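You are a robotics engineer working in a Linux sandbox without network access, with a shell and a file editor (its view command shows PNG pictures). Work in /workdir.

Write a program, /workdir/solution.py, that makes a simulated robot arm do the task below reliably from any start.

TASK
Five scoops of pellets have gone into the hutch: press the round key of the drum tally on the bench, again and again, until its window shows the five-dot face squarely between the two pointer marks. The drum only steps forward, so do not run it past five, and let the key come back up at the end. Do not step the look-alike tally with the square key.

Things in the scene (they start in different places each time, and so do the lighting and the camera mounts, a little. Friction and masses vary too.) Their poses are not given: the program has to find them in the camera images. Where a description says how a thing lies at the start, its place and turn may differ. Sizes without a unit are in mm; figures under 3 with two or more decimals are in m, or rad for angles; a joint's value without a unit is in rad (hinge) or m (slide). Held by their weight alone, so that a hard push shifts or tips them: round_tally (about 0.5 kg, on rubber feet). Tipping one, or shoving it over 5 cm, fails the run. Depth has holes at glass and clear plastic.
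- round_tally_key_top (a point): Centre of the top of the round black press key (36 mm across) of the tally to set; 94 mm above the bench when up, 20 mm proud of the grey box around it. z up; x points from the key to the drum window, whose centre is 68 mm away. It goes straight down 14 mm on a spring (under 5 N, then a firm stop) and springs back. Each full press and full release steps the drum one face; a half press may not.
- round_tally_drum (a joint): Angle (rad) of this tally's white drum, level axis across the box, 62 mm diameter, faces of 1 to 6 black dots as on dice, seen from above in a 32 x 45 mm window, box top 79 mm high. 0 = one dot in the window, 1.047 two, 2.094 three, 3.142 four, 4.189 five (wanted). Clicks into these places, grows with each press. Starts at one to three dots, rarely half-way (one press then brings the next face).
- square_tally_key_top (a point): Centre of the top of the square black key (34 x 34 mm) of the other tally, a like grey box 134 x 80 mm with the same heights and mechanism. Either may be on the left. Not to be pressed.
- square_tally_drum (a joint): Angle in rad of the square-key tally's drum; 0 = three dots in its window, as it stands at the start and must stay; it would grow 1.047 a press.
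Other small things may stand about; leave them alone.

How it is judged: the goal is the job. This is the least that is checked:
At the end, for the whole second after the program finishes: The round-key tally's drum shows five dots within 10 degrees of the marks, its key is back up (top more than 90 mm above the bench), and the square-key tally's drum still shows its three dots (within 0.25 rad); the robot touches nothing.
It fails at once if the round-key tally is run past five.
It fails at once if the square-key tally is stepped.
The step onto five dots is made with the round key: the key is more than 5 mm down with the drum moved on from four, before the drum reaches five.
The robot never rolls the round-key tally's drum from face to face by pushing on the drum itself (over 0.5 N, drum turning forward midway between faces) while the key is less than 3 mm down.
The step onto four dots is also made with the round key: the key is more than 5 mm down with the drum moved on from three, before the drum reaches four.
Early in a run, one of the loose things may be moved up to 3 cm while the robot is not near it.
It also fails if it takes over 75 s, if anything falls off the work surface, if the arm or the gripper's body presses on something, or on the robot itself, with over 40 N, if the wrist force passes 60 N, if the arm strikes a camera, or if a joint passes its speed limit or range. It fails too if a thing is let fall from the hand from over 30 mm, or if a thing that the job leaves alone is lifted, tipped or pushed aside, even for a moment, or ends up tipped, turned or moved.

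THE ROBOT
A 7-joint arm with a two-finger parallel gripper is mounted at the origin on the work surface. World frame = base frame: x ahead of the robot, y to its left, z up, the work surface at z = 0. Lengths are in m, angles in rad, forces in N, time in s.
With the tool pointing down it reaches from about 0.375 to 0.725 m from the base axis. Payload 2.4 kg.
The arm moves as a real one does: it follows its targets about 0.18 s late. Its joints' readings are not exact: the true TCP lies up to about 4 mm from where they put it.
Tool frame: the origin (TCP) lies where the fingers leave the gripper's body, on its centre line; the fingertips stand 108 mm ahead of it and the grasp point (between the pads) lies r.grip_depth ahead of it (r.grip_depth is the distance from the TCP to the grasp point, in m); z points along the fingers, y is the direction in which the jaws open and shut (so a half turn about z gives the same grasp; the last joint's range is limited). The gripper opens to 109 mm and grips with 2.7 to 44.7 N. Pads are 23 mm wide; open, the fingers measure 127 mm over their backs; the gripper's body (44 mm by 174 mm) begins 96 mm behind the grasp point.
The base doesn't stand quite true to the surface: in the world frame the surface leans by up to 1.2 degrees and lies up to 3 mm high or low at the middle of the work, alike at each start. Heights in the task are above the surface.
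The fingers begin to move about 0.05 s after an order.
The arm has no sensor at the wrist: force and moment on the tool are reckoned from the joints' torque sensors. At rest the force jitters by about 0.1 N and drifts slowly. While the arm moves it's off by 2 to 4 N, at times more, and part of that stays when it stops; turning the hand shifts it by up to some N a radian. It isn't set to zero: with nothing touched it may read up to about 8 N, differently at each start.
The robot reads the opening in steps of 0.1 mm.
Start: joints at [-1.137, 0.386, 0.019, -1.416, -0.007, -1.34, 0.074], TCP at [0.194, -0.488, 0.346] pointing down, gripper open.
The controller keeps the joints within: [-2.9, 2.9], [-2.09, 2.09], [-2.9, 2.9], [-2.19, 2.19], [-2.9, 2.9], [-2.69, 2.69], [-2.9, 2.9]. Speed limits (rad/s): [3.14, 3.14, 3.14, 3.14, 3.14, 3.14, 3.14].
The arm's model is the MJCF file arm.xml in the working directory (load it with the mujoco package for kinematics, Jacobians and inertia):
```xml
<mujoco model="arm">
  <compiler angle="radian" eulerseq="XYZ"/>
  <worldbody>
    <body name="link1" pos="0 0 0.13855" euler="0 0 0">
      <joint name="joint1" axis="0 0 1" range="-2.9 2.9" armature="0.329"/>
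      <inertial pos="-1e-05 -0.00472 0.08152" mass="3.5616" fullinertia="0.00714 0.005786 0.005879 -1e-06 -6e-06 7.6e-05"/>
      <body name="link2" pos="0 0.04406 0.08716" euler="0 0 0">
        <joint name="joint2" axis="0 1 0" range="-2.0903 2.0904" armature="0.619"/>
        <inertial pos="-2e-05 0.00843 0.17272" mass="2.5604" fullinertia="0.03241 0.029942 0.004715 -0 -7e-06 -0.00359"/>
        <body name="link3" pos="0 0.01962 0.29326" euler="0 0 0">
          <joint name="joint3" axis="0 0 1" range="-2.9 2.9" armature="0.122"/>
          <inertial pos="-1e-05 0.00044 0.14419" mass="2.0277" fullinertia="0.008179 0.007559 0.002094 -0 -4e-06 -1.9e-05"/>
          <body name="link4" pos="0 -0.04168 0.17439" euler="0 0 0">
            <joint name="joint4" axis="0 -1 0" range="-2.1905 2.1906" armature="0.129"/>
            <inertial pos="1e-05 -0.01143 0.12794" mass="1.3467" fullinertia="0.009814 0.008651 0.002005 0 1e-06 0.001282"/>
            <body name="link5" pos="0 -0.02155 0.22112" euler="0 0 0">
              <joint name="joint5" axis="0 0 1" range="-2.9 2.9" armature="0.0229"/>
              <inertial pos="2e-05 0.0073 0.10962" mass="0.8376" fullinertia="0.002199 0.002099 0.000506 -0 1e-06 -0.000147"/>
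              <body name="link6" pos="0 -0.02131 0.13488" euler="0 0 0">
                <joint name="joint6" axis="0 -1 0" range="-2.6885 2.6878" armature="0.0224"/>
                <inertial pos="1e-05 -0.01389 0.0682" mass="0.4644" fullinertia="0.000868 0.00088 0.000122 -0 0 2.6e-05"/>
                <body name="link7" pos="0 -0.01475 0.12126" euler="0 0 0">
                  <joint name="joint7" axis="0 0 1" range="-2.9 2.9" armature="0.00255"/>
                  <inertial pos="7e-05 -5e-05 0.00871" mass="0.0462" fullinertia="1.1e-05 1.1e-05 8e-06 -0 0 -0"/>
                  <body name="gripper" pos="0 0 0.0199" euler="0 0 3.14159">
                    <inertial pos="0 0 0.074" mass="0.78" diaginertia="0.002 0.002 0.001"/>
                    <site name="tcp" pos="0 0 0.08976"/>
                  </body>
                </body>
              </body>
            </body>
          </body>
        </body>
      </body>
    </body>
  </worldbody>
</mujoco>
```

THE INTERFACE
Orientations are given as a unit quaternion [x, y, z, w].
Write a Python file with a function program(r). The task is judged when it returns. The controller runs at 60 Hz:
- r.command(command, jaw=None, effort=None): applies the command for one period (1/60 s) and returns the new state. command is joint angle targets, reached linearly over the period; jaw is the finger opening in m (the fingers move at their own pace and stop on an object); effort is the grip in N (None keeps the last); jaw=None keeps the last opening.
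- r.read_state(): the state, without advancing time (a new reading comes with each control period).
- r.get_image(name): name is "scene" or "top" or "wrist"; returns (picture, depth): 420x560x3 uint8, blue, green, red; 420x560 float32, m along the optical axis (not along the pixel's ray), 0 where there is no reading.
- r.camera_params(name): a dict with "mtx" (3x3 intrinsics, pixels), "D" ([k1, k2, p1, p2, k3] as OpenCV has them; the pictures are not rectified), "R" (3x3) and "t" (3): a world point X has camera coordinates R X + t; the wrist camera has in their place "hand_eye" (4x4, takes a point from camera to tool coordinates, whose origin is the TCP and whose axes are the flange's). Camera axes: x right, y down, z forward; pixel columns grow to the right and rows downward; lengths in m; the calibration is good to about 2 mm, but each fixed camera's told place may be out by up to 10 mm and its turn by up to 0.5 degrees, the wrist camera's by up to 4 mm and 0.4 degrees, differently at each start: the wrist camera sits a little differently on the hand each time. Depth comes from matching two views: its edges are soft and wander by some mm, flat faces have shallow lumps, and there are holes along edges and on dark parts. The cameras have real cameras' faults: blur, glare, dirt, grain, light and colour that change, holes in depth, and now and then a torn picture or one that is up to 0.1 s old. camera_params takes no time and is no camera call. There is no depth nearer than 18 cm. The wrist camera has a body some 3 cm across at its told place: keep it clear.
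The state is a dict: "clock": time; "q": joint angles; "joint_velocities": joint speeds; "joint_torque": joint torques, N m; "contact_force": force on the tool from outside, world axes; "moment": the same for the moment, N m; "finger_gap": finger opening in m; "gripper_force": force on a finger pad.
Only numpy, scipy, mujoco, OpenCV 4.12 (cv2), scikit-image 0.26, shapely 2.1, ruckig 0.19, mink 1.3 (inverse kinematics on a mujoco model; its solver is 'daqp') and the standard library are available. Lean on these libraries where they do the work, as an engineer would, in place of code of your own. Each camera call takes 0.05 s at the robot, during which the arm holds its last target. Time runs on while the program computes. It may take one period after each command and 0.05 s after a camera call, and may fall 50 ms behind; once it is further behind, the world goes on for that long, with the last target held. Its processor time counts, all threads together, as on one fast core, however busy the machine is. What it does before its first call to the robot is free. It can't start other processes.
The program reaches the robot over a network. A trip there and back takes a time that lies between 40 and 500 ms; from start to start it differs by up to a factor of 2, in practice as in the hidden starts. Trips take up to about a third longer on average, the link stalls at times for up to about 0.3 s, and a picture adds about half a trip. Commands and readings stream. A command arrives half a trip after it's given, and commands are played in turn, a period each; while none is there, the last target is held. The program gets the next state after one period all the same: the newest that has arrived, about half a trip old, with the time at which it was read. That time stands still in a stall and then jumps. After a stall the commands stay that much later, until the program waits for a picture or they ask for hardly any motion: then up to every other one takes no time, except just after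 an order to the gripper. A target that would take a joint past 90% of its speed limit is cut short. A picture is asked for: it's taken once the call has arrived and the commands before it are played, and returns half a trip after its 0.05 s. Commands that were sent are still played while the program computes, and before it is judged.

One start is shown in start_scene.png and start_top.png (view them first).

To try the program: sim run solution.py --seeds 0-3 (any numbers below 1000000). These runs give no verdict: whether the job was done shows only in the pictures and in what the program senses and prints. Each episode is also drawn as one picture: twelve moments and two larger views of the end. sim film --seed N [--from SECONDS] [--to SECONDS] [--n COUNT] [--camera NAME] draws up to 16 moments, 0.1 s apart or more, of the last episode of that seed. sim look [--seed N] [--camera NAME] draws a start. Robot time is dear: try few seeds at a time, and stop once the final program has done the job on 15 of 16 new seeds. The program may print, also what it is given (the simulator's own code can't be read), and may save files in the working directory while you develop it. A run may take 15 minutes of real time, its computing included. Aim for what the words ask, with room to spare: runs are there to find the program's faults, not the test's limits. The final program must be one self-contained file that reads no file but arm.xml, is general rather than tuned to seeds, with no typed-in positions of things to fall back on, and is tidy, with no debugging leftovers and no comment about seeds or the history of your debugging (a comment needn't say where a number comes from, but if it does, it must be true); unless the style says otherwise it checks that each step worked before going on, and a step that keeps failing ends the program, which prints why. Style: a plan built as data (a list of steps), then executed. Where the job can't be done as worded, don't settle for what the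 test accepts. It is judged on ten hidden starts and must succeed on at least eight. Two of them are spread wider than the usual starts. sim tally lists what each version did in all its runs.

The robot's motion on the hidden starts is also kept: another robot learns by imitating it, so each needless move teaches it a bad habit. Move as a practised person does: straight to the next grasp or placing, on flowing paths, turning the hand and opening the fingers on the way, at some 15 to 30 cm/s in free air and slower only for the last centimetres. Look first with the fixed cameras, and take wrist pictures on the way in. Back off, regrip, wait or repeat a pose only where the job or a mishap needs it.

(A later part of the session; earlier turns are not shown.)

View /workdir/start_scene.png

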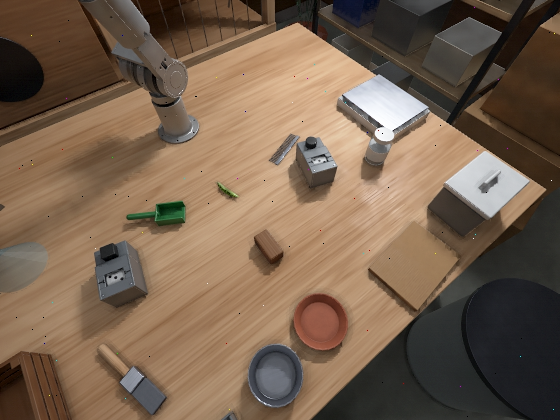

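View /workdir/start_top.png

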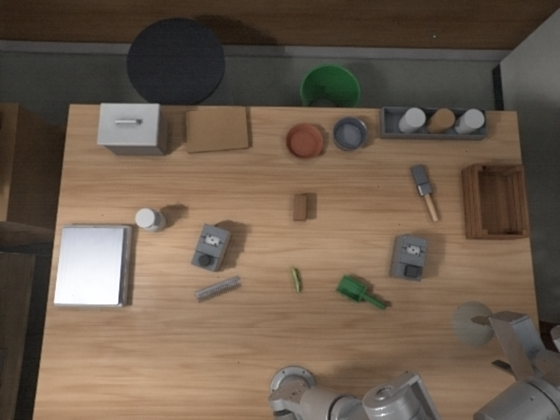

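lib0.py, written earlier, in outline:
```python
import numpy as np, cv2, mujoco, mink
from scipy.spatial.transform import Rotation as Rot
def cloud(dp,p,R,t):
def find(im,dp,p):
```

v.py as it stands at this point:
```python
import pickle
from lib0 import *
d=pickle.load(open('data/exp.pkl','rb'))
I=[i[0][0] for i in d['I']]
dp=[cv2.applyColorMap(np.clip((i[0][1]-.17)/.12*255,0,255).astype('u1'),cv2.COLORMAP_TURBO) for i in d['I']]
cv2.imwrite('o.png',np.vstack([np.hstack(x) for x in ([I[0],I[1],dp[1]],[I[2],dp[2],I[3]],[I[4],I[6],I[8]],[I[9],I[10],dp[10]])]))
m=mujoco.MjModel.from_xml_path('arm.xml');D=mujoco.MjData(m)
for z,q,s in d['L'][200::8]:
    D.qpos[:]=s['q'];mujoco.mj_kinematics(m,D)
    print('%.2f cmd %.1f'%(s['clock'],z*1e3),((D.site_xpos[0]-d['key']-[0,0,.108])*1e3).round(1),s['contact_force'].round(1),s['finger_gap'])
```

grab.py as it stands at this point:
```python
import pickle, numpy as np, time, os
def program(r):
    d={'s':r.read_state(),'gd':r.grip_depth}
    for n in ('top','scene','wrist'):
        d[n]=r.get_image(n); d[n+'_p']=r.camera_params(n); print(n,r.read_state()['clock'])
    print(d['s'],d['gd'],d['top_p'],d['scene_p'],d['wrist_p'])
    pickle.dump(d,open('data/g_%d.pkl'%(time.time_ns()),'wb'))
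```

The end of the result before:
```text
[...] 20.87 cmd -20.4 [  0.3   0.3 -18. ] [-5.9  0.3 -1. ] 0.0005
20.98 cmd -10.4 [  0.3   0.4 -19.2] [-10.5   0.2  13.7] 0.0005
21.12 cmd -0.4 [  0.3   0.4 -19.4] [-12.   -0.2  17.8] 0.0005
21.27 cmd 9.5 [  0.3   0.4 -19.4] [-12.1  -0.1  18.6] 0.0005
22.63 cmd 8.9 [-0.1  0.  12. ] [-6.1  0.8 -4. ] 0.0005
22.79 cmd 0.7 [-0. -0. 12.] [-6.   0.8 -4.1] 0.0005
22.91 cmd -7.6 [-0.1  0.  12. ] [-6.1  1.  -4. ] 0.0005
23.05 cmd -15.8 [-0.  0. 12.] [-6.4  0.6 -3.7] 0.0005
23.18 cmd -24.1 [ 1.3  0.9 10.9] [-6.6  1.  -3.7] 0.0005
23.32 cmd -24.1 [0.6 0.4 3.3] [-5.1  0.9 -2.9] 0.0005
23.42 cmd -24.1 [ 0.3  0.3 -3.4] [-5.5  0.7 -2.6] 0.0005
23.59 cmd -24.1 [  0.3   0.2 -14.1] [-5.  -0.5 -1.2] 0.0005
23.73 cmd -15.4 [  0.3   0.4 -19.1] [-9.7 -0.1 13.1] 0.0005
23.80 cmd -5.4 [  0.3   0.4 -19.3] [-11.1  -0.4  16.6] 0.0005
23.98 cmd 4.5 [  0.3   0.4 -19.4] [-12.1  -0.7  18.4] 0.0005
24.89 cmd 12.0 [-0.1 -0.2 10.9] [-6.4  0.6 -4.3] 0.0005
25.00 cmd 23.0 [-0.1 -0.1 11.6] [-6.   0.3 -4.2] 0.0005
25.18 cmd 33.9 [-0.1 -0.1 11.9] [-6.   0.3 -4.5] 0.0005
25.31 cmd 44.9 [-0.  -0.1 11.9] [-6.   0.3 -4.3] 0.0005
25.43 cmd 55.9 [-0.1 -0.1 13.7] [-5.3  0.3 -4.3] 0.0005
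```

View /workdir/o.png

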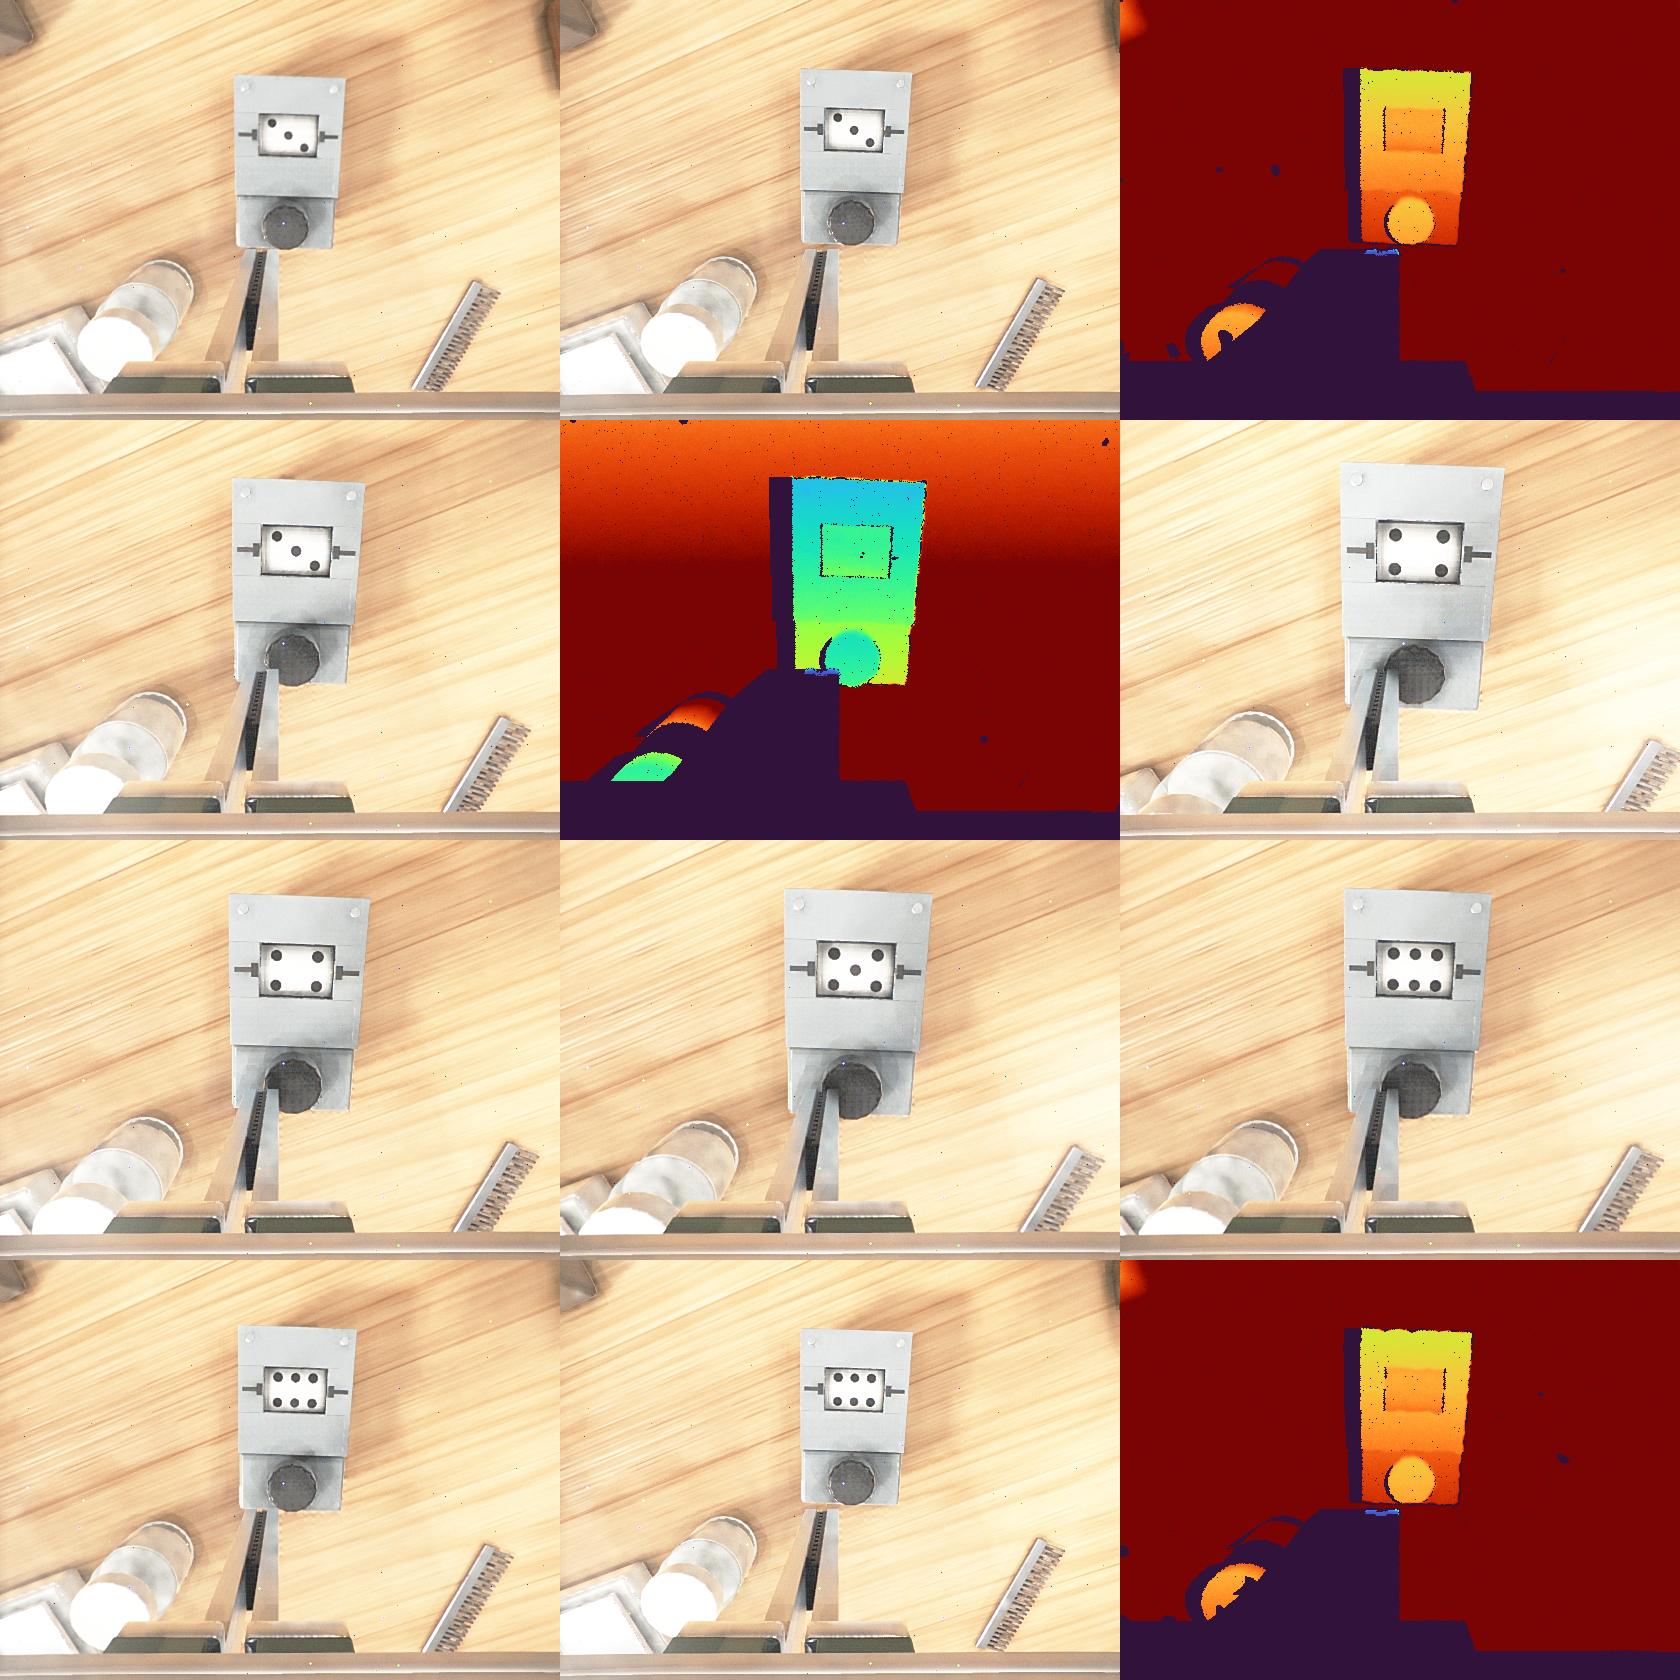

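```bash
cd /workdir; sim film --seed 0 --from 10.8 --to 14.2 --n 12 --camera wrist; cat > v.py <<'E'
import pickle
from lib0 import *
d=pickle.load(open('data/exp.pkl','rb'));p=d['p']
m=mujoco.MjModel.from_xml_path('arm.xml');D=mujoco.MjData(m)
O=[];H=[]
for i in (1,2,4,6,10):
    (im,dp),s,q=d['I'][i]
    D.qpos[:]=s['q'];mujoco.mj_kinematics(m,D);T=np.eye(4);T[:3,:3]=D.site_xmat.reshape(3,3);T[:3,3]=D.site_xpos[0]
    C=np.linalg.inv(T@p['hand_eye']);R,t=C[:3,:3],C[:3,3]
    X=cloud(dp,p,R,t)
    k=(dp>0)&(X[...,2]>.066)&(X[...,2]<.1)&(np.linalg.norm(X[...,:2]-d['key'][:2]-[.04,-.03],axis=2)<.09)
    (cx,cy),(a,b),an=cv2.minAreaRect(X[k][:,:2].astype('f4'));an=np.radians(an)+(np.pi/2 if a<b else 0);an=(an+np.pi/2)%np.pi-np.pi/2
    e=np.array([[np.cos(an),np.sin(an)],[-np.sin(an),np.cos(an)]]);L=(X[k][:,:2]-[cx,cy])@e.T;z=X[k][:,2]
    lid=np.median(z[L[:,0]>-.015]);kk=z>lid+.008
    print(cx,cy,a,b,an,'lid',lid,'key',np.median(z[kk]),L[kk].mean(0),'drum',np.median(z[(abs(L[:,0]-.024)<.003)&(abs(L[:,1])<.015)]),'bench',np.median(X[(dp>0)][:,2]))
    f=(dp>0)&(dp<.197);f[:245]=0;Y=cloud(dp,p,np.eye(3),np.zeros(3))[f]@p['hand_eye'][:3,:3].T+p['hand_eye'][:3,3];print('  tip',np.percentile(Y,[5,50,95],axis=0).round(4).tolist())
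    O.append(ortho(im,p,R,t,(cx,cy),an,lid-.002,.0002,.08)[:,175:-175])
cv2.imwrite('o.png',np.hstack(O[:1]+O[2:]))
E
python v.py
```

View /workdir/o.png

```text
picture: /workdir/pics/part_0_0.png
0.5726545453071594 0.26541149616241455 0.08076551556587219 0.13535857200622559 -0.40792517259903427 lid 0.07460031411089314 key 0.09112070459762997 [-0.04105557  0.00068421] drum 0.06954843076953947 bench -0.002827522645785481
  tip [[0.0093, -0.0065, 0.0985], [0.0107, 0.0012, 0.1007], [0.0111, 0.0089, 0.1077]]
0.573161780834198 0.2657145857810974 0.07915104925632477 0.13281099498271942 -0.4140509757384345 lid 0.06701441651248534 key 0.08305756954539532 [-0.04044652 -0.00097591] drum nan bench -0.010911664112860668
  tip [[0.0084, -0.0069, 0.0985], [0.0106, 0.0019, 0.1009], [0.0113, 0.0093, 0.1109]]
0.5710771679878235 0.2646642029285431 0.08272702991962433 0.14041168987751007 -0.40532126684320957 lid 0.07745053481673093 key 0.09389198021267614 [-0.03855463  0.00059611] drum 0.07223405911748353 bench -6.129382946900491e-05
  tip [[0.0079, -0.0066, 0.0985], [0.0107, 0.0026, 0.1008], [0.0115, 0.01, 0.1127]]
0.5706279873847961 0.2644621431827545 0.08429647982120514 0.14285768568515778 -0.4028099059352641 lid 0.08561596581279644 key 0.09759524332735534 [-3.16787067e-02  5.74969060e-05] drum 0.08046126444763468 bench 0.008070849201891214
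  tip [[-0.0062, 0.0008, 0.1007], [0.0046, 0.0193, 0.1098], [0.0111, 0.0319, 0.1111]]
0.572639524936676 0.26515331864356995 0.08154426515102386 0.13530966639518738 -0.4078017350825087 lid 0.07466473789256746 key 0.09119302140725755 [-0.04086074  0.00083331] drum 0.06956482508668313 bench -0.0027714937856738752
  tip [[0.0085, -0.0064, 0.0985], [0.0106, 0.0014, 0.1005], [0.0112, 0.0094, 0.1097]]
numpy/_core/fromnumeric.py:3860: RuntimeWarning: Mean of empty slice.
  return _methods._mean(a, axis=axis, dtype=dtype,
numpy/_core/_methods.py:144: RuntimeWarning: invalid value encountered in scalar divide
  ret = ret.dtype.type(ret / rcount)
```

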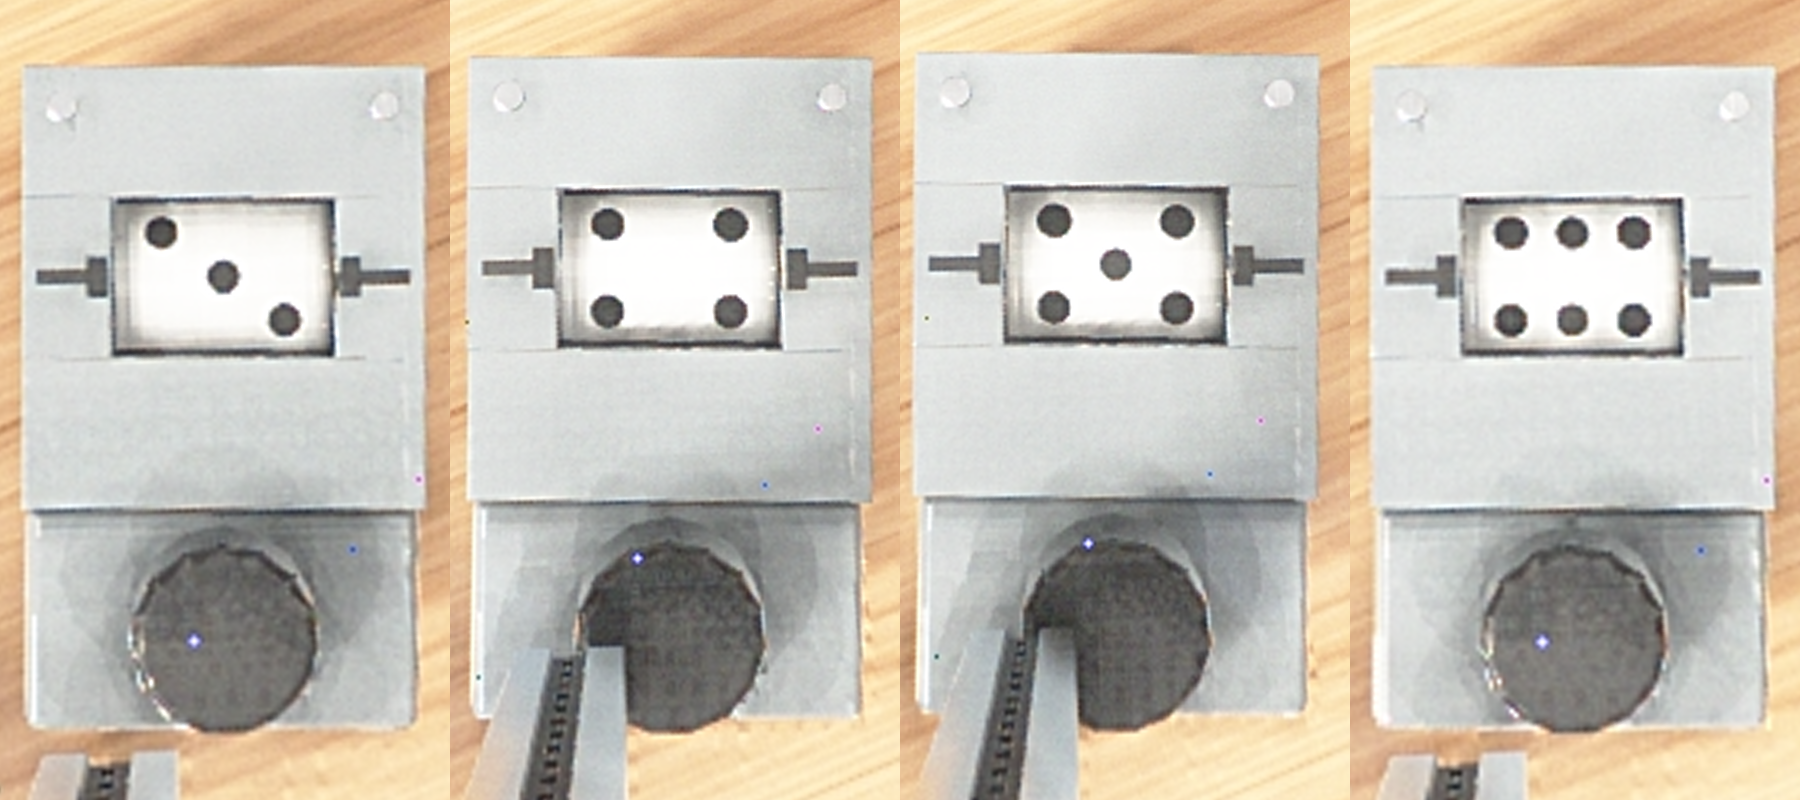

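View /workdir/pics/part_0_0.png

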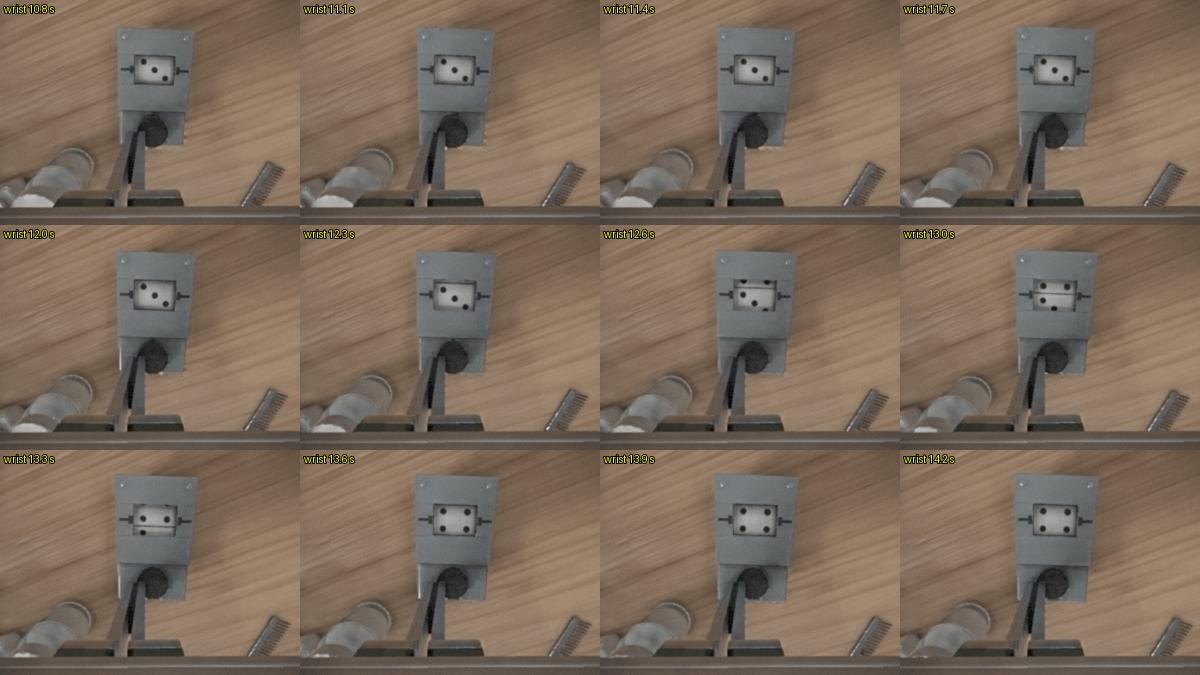

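```bash
cd /workdir; cat > grab.py <<'E'
import pickle, numpy as np, time
def program(r):
    d={}
    for n in ('top','scene'):
        d[n]=r.get_image(n); d[n+'_p']=r.camera_params(n)
    pickle.dump(d,open('data/g_%d.pkl'%(time.time_ns()),'wb'))
E
sim run grab.py --seeds 3-13 | tail -1
cat > solution.py <<'E'
"""Step the round-key drum tally until its window shows five dots.

The top camera finds both tallies and picks the one with the round key. The wrist
camera confirms it, aims the shut fingers at the key and reads the drum after
every press. The steps are listed in build_plan() and carried out by execute().
"""
from dataclasses import dataclass, replace
from functools import partial
from typing import Callable

import cv2
import mink
import mujoco
import numpy as np
from ruckig import InputParameter, Ruckig, Trajectory

WANTED_FACE = 5

# Tally geometry (m). Tally frame: origin mid-box, x from the key to the window.
BOX_LENGTH, BOX_WIDTH = 0.134, 0.080
LID_HEIGHT, KEY_HEIGHT = 0.079, 0.094
KEY_X, WINDOW_X = -0.043, 0.025
KEY_RADIUS, KEY_HALF_SIDE = 0.018, 0.017
KEY_PROUD, KEY_STROKE = 0.020, 0.014
DRUM_RADIUS, DRUM_BELOW_LID = 0.031, 0.005
DOT_RADIUS, DOT_ALONG, DOT_ACROSS = 0.0033, 0.009, 0.0125
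CORNER_DOTS = [(1, 1), (1, -1), (-1, 1), (-1, -1)]
FACE_DOTS = [[(0, 0)], [(1, 1), (-1, -1)], [(1, 1), (0, 0), (-1, -1)], CORNER_DOTS,
             CORNER_DOTS + [(0, 0)], CORNER_DOTS + [(1, 0), (-1, 0)]]
FACE_TOLERANCE = 8 / 60            # of a face's 60 degrees

# Motion. Heights are those of the fingertips above the raised key.
PERIOD = 1 / 60
FINGER_LENGTH = 0.108
LOOK_HEIGHT, LOOK_SETBACK = 0.065, 0.020
RELEASE_HEIGHT = 0.010
TRAVEL_SPEED, NEAR_SPEED, PRESS_SPEED, FEEL_SPEED = 0.30, 0.15, 0.06, 0.005
TURN_SPEED = 1.2
WRIST_LIMIT = 2.7
SETTLE_TIME = 0.25                 # lets the lagging arm reach its target
STOP_FORCE = 7.0                   # more than the key's spring gives
OVERTRAVEL = 0.002                 # past the stop; the arm yields at some 4 N/mm
FEEL_RANGE = 0.010


class Failure(Exception):
    """The job cannot go on."""


def rotation2d(angle):
    c, s = np.cos(angle), np.sin(angle)
    return np.array([[c, -s], [s, c]])


def wrap(angle):
    return (angle + np.pi) % (2 * np.pi) - np.pi


# ---------------------------------------------------------------- perception

@dataclass
class Tally:
    centre: np.ndarray             # world x, y
    yaw: float
    lid_z: float

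    def world(self, x, y, z):
        """World points from tally x, y and a height above the lid."""
        x, y, z = np.broadcast_arrays(x, y, z)
        xy = self.centre + np.stack([x, y], -1) @ rotation2d(self.yaw).T
        return np.concatenate([xy, (self.lid_z + z)[..., None]], -1)

    def local(self, points):
        return (points[..., :2] - self.centre) @ rotation2d(self.yaw)

    @property
    def key(self):
        return self.world(KEY_X, 0.0, KEY_HEIGHT - LID_HEIGHT)


class View:
    """A picture with depth, and where the camera stood."""

    def __init__(self, picture, depth, params, R, t):
        self.grey = cv2.cvtColor(picture, cv2.COLOR_BGR2GRAY).astype(np.float32)
        self.depth, self.mtx, self.D = depth, params["mtx"], params["D"]
        self.R, self.t = R, t
        self.eye = -R.T @ t

    def points(self, stride):
        rows, cols = np.nonzero(self.depth[::stride, ::stride])
        if not len(rows):
            return np.empty((0, 3))
        pixels = stride * np.c_[cols, rows].astype(np.float32)
        rays = cv2.undistortPoints(pixels[:, None], self.mtx, self.D)[:, 0]
        depth = self.depth[stride * rows, stride * cols, None]
        return (np.c_[rays * depth, depth] - self.t) @ self.R

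    def sample(self, points):
        """Brightness at a grid of world points."""
        pixels = cv2.projectPoints(points.reshape(-1, 3), cv2.Rodrigues(self.R)[0],
                                   self.t, self.mtx, self.D)[0]
        pixels = pixels.reshape(*points.shape[:2], 2).astype(np.float32)
        return cv2.remap(self.grey, pixels, None, cv2.INTER_CUBIC,
                         borderMode=cv2.BORDER_REPLICATE).clip(1, 255)


def grid(half_x, half_y, cell):
    nx, ny = round(half_x / cell), round(half_y / cell)
    return np.mgrid[-nx:nx + 1, -ny:ny + 1] * cell


def peak(scores):
    index = np.unravel_index(np.argmax(scores), scores.shape)
    return float(scores[index]), np.array(index)


def bench_heights(points):
    """Heights above the bench: the near-level plane that holds most points."""
    basis = np.c_[points[:, :2], np.ones(len(points))]
    some, z = basis[::5], points[::5, 2]
    counts, edges = np.histogram(z, np.arange(-0.045, 0.05, 0.01))
    plane = np.array([0.0, 0.0, edges[counts.argmax()] + 0.005])
    for tolerance in (0.02, 0.01, 0.006):
        near = np.abs(some @ plane - z) < tolerance
        plane = np.linalg.lstsq(some[near], z[near], rcond=None)[0]
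    return points[:, 2] - basis @ plane


def find_boxes(points, low, high, cell, yaws, count):
    """Up to `count` tally-sized boxes with free bench around them, best first."""
    points = points[np.all((points[:, :2] > low) & (points[:, :2] < high), axis=1)]
    if len(points) < 1000:
        return []
    heights = bench_heights(points)
    box_high = (heights > LID_HEIGHT - 0.019) & (heights < KEY_HEIGHT + 0.012)
    cells = tuple(((points[:, :2] - low) / cell).astype(int).T)
    votes = np.zeros(((high - low) / cell).astype(int) + 1, np.float32)
    votes[cells] = -1
    votes[cells[0][box_high], cells[1][box_high]] = 1
    seen = cv2.blur(np.abs(votes), (3, 3))
    votes = cv2.blur(votes, (3, 3)) / np.maximum(seen, 0.1)

    offsets = np.stack(grid(0.095, 0.095, cell), -1)
    scores = []
    for yaw in yaws:
        x, y = np.abs(offsets @ rotation2d(yaw)).transpose(2, 0, 1)
        outside = np.maximum(x - BOX_LENGTH / 2, y - BOX_WIDTH / 2)
        shape = np.clip(-outside / cell, -1, 1) * (outside < 0.012)
        scores.append(cv2.filter2D(votes, -1, shape / np.abs(shape).sum(),
                                   borderType=cv2.BORDER_CONSTANT))
    scores = np.array(scores)

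    boxes = []
    while len(boxes) < count:
        score, (turn, row, col) = peak(scores)
        if score < 0.55:
            break
        reach = round(BOX_WIDTH / cell)
        scores[:, max(row - reach, 0):row + reach, max(col - reach, 0):col + reach] = 0
        box = Tally(low + (np.array([row, col]) + 0.5) * cell, yaws[turn], 0.0)
        x, y = box.local(points).T
        lid = box_high & (np.abs(x) < 0.06) & (np.abs(y) < 0.034)
        if lid.any():
            boxes.append(replace(box, lid_z=np.median(points[lid, 2])))
    return boxes


def key_end_first(view, box):
    """The box, turned so that x runs from the dark key to the white window."""
    x, y = grid(0.008, 0.010, 0.002)

    def contrast(tally):
        window = view.sample(tally.world(WINDOW_X + x, y, 0.0))
        key = view.sample(tally.world(KEY_X + x, y, KEY_HEIGHT - LID_HEIGHT))
        return window.mean() / key.mean()

    return max(box, replace(box, yaw=wrap(box.yaw + np.pi)), key=contrast)


def key_shape(view, tally, blur):
    """How well the key's outline fits a round key and a square one."""
    cell = 0.001

    def edges(image):
        image = cv2.GaussianBlur(image, (0, 0), 1.0)
        slope = np.dstack([cv2.Sobel(image, cv2.CV_32F, 1, 0), cv2.Sobel(image, cv2.CV_32F, 0, 1)])
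        return slope

    x, y = grid(0.034, 0.034, cell)
    seen = edges(np.log(view.sample(tally.world(KEY_X + x, y, KEY_HEIGHT - LID_HEIGHT))))
    lean = (tally.local(view.eye) - [KEY_X, 0]) * KEY_PROUD / (view.eye[2] - tally.key[2] + KEY_PROUD)
    x, y = grid(0.027, 0.027, cell)
    fits = []
    for outside in (lambda a, b: np.hypot(a, b) - KEY_RADIUS,
                    lambda a, b: np.maximum(np.abs(a), np.abs(b)) - KEY_HALF_SIDE):
        top = np.clip(outside(x, y) / cell + 0.5, 0, 1)
        foot = np.clip(outside(x - lean[0], y - lean[1]) / cell + 0.5, 0, 1)
        best = 0
        for wall in (0.3, 1.0):
            model = cv2.GaussianBlur((top * (1 - wall + wall * foot)).astype(np.float32), (0, 0), blur / cell)
            best = max(best, cv2.matchTemplate(seen, edges(model), cv2.TM_CCORR_NORMED).max())
        fits.append(best)
    return fits


def align_to_pointers(view, tally):
    """The tally, shifted onto its two pointer marks; None if they are not seen."""
    cell, search = 0.0005, 0.008
    x, y = np.abs(grid(0.008, 0.038, cell))
    marks = ((x < 0.004) & (y < 0.0275)) | ((x < 0.0013) & (y < 0.0372))
    model = cv2.GaussianBlur(1 - marks.astype(np.float32), (0, 0), 1.2)
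    beside_window = (y > 0.0238).astype(np.float32)
    x, y = grid(0.008 + search, 0.038 + search, cell)
    seen = view.sample(tally.world(WINDOW_X + x, y, 0.0))
    scores = cv2.matchTemplate(seen, model, cv2.TM_CCOEFF_NORMED, mask=beside_window)
    score, index = peak(np.nan_to_num(scores, posinf=0, neginf=0))
    if score < 0.5:
        return None
    return replace(tally, centre=tally.world(*(index * cell - search), 0.0)[:2])


def drum_pattern(arc, y):
    """Ink on the unrolled drum; `arc` runs from the one-dot face to the higher ones."""
    pitch = DRUM_RADIUS * np.pi / 3
    face = np.round(arc / pitch).astype(int)
    along = arc - face * pitch
    ink = 0.5 * (np.abs(along) > pitch / 2 - 0.0006)
    for index, dots in enumerate(FACE_DOTS):
        for a, b in dots:
            dot = np.hypot(along - a * DOT_ALONG, y - b * DOT_ACROSS) < DOT_RADIUS
            ink[dot & (face % 6 == index)] = 1
    return cv2.GaussianBlur(ink.astype(np.float32), (0, 0), 1.2)


DRUM_CELL = DRUM_RADIUS * np.radians(1)      # one row of the pattern per degree
DRUM_HALF_VIEW = 25                          # degrees of drum read either side of the top
DRUM_PATTERN = drum_pattern(*np.mgrid[-30 - DRUM_HALF_VIEW:330 + DRUM_HALF_VIEW, -36:37] * DRUM_CELL)


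def read_drum(view, tally):
    """The face between the pointers (2.5: half-way from two to three); None if unclear."""
    tally = align_to_pointers(view, tally)
    if tally is None:
        return None
    arc, y = grid(DRUM_HALF_VIEW * DRUM_CELL, 0.0175, DRUM_CELL)
    angle = arc / DRUM_RADIUS
    seen = view.sample(tally.world(WINDOW_X + DRUM_RADIUS * np.sin(angle), y,
                                   DRUM_RADIUS * (np.cos(angle) - 1) - DRUM_BELOW_LID))
    seen = cv2.medianBlur(seen, 5)
    white = cv2.morphologyEx(seen, cv2.MORPH_CLOSE, np.ones((17, 17), np.uint8))
    scores = cv2.matchTemplate(DRUM_PATTERN, 1 - seen / white, cv2.TM_CCOEFF_NORMED).max(axis=1)
    best = scores.argmax()
    rival = scores[np.abs(wrap(np.radians(np.arange(360) - best))) > np.radians(20)].max()
    if scores[best] < 0.65 or scores[best] - rival < 0.04:
        return None
    return 1 + (best - 30) / 60
E
cat > v.py <<'E'
import pickle,glob,time
from solution import *
from lib0 import ortho
O=[]
for f in sorted(glob.glob('data/g_*')):
    d=pickle.load(open(f,'rb'));p=d['top_p'];t0=time.process_time()
    v=View(*d['top'],p,p['R'],p['t'])
    B=[key_end_first(v,b) for b in find_boxes(v.points(1),np.array([.2,-.65]),np.array([.85,.65]),.004,np.radians(np.arange(-90,90,5)),4)]
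    F=[key_shape(v,b,.002) for b in B]
    print(len(O)//2,[(b.centre.round(3).tolist(),round(np.degrees(b.yaw)),np.round(f,2).tolist()) for b,f in zip(B,F)],round(time.process_time()-t0,2))
    for b,f in list(zip(B,F))[:2]:
        o=ortho(d['top'][0],p,p['R'],p['t'],b.centre,b.yaw,b.key[2],.0005,.08)[:,50:-50].copy()
        cv2.putText(o,'%d: %.3f'%(len(O)//2,f[0]-f[1]),(5,20),0,.7,(0,255,255),2);O.append(o)
while len(O)%8:O.append(O[0]*0)
cv2.imwrite('o.png',np.vstack([np.hstack(O[i:i+8]) for i in range(0,len(O),8)]))
E
python v.py
```

View /workdir/o.png

```text
11 run
0 [([0.526, -0.272], -50, [0.6700000166893005, 0.800000011920929]), ([0.594, 0.156], -20, [0.7400000095367432, 0.7200000286102295])] 0.49
1 [([0.634, 0.22], 0, [0.6299999952316284, 0.7300000190734863]), ([0.63, -0.208], 10, [0.6499999761581421, 0.6800000071525574])] 0.45
2 [([0.578, -0.136], 0, [0.75, 0.8700000047683716]), ([0.578, 0.284], -20, [0.6399999856948853, 0.7099999785423279])] 0.52
3 [([0.494, 0.172], -30, [0.550000011920929, 0.6899999976158142]), ([0.61, -0.336], 15, [0.6700000166893005, 0.5899999737739563])] 0.51
4 [([0.582, -0.3], -20, [0.7099999785423279, 0.6700000166893005]), ([0.562, 0.16], -5, [0.5299999713897705, 0.6899999976158142])] 0.46
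5 [([0.606, 0.152], -35, [0.7599999904632568, 0.7599999904632568]), ([0.594, -0.156], -20, [0.699999988079071, 0.8399999737739563])] 0.45
6 [([0.542, -0.108], 15, [0.6800000071525574, 0.8299999833106995]), ([0.678, 0.088], -30, [0.7200000286102295, 0.6700000166893005])] 0.45
7 [([0.514, -0.136], -30, [0.7799999713897705, 0.75]), ([0.602, 0.28], 30, [0.550000011920929, 0.6200000047683716])] 0.46
8 [([0.558, 0.248], 35, [0.5, 0.6600000262260437]), ([0.638, -0.132], 0, [0.6600000262260437, 0.6100000143051147])] 0.46
9 [([0.682, -0.128], -10, [0.6899999976158142, 0.800000011920929]), ([0.522, 0.288], 25, [0.6100000143051147, 0.5699999928474426])] 0.45
10 [([0.554, 0.172], -15, [0.7300000190734863, 0.75]), ([0.59, -0.308], 15, [0.5600000023841858, 0.6899999976158142])] 0.45
11 [([0.482, 0.224], 0, [0.5699999928474426, 0.6000000238418579]), ([0.566, -0.184], -40, [0.6499999761581421, 0.7699999809265137])] 0.44
12 [([0.586, -0.124], 10, [0.6499999761581421, 0.6499999761581421]), ([0.55, 0.32], -10, [0.5199999809265137, 0.6100000143051147])] 0.45
13 [([0.474, -0.184], 10, [0.6700000166893005, 0.6700000166893005]), ([0.598, 0.328], -5, [0.6000000238418579, 0.7099999785423279])] 0.45
```

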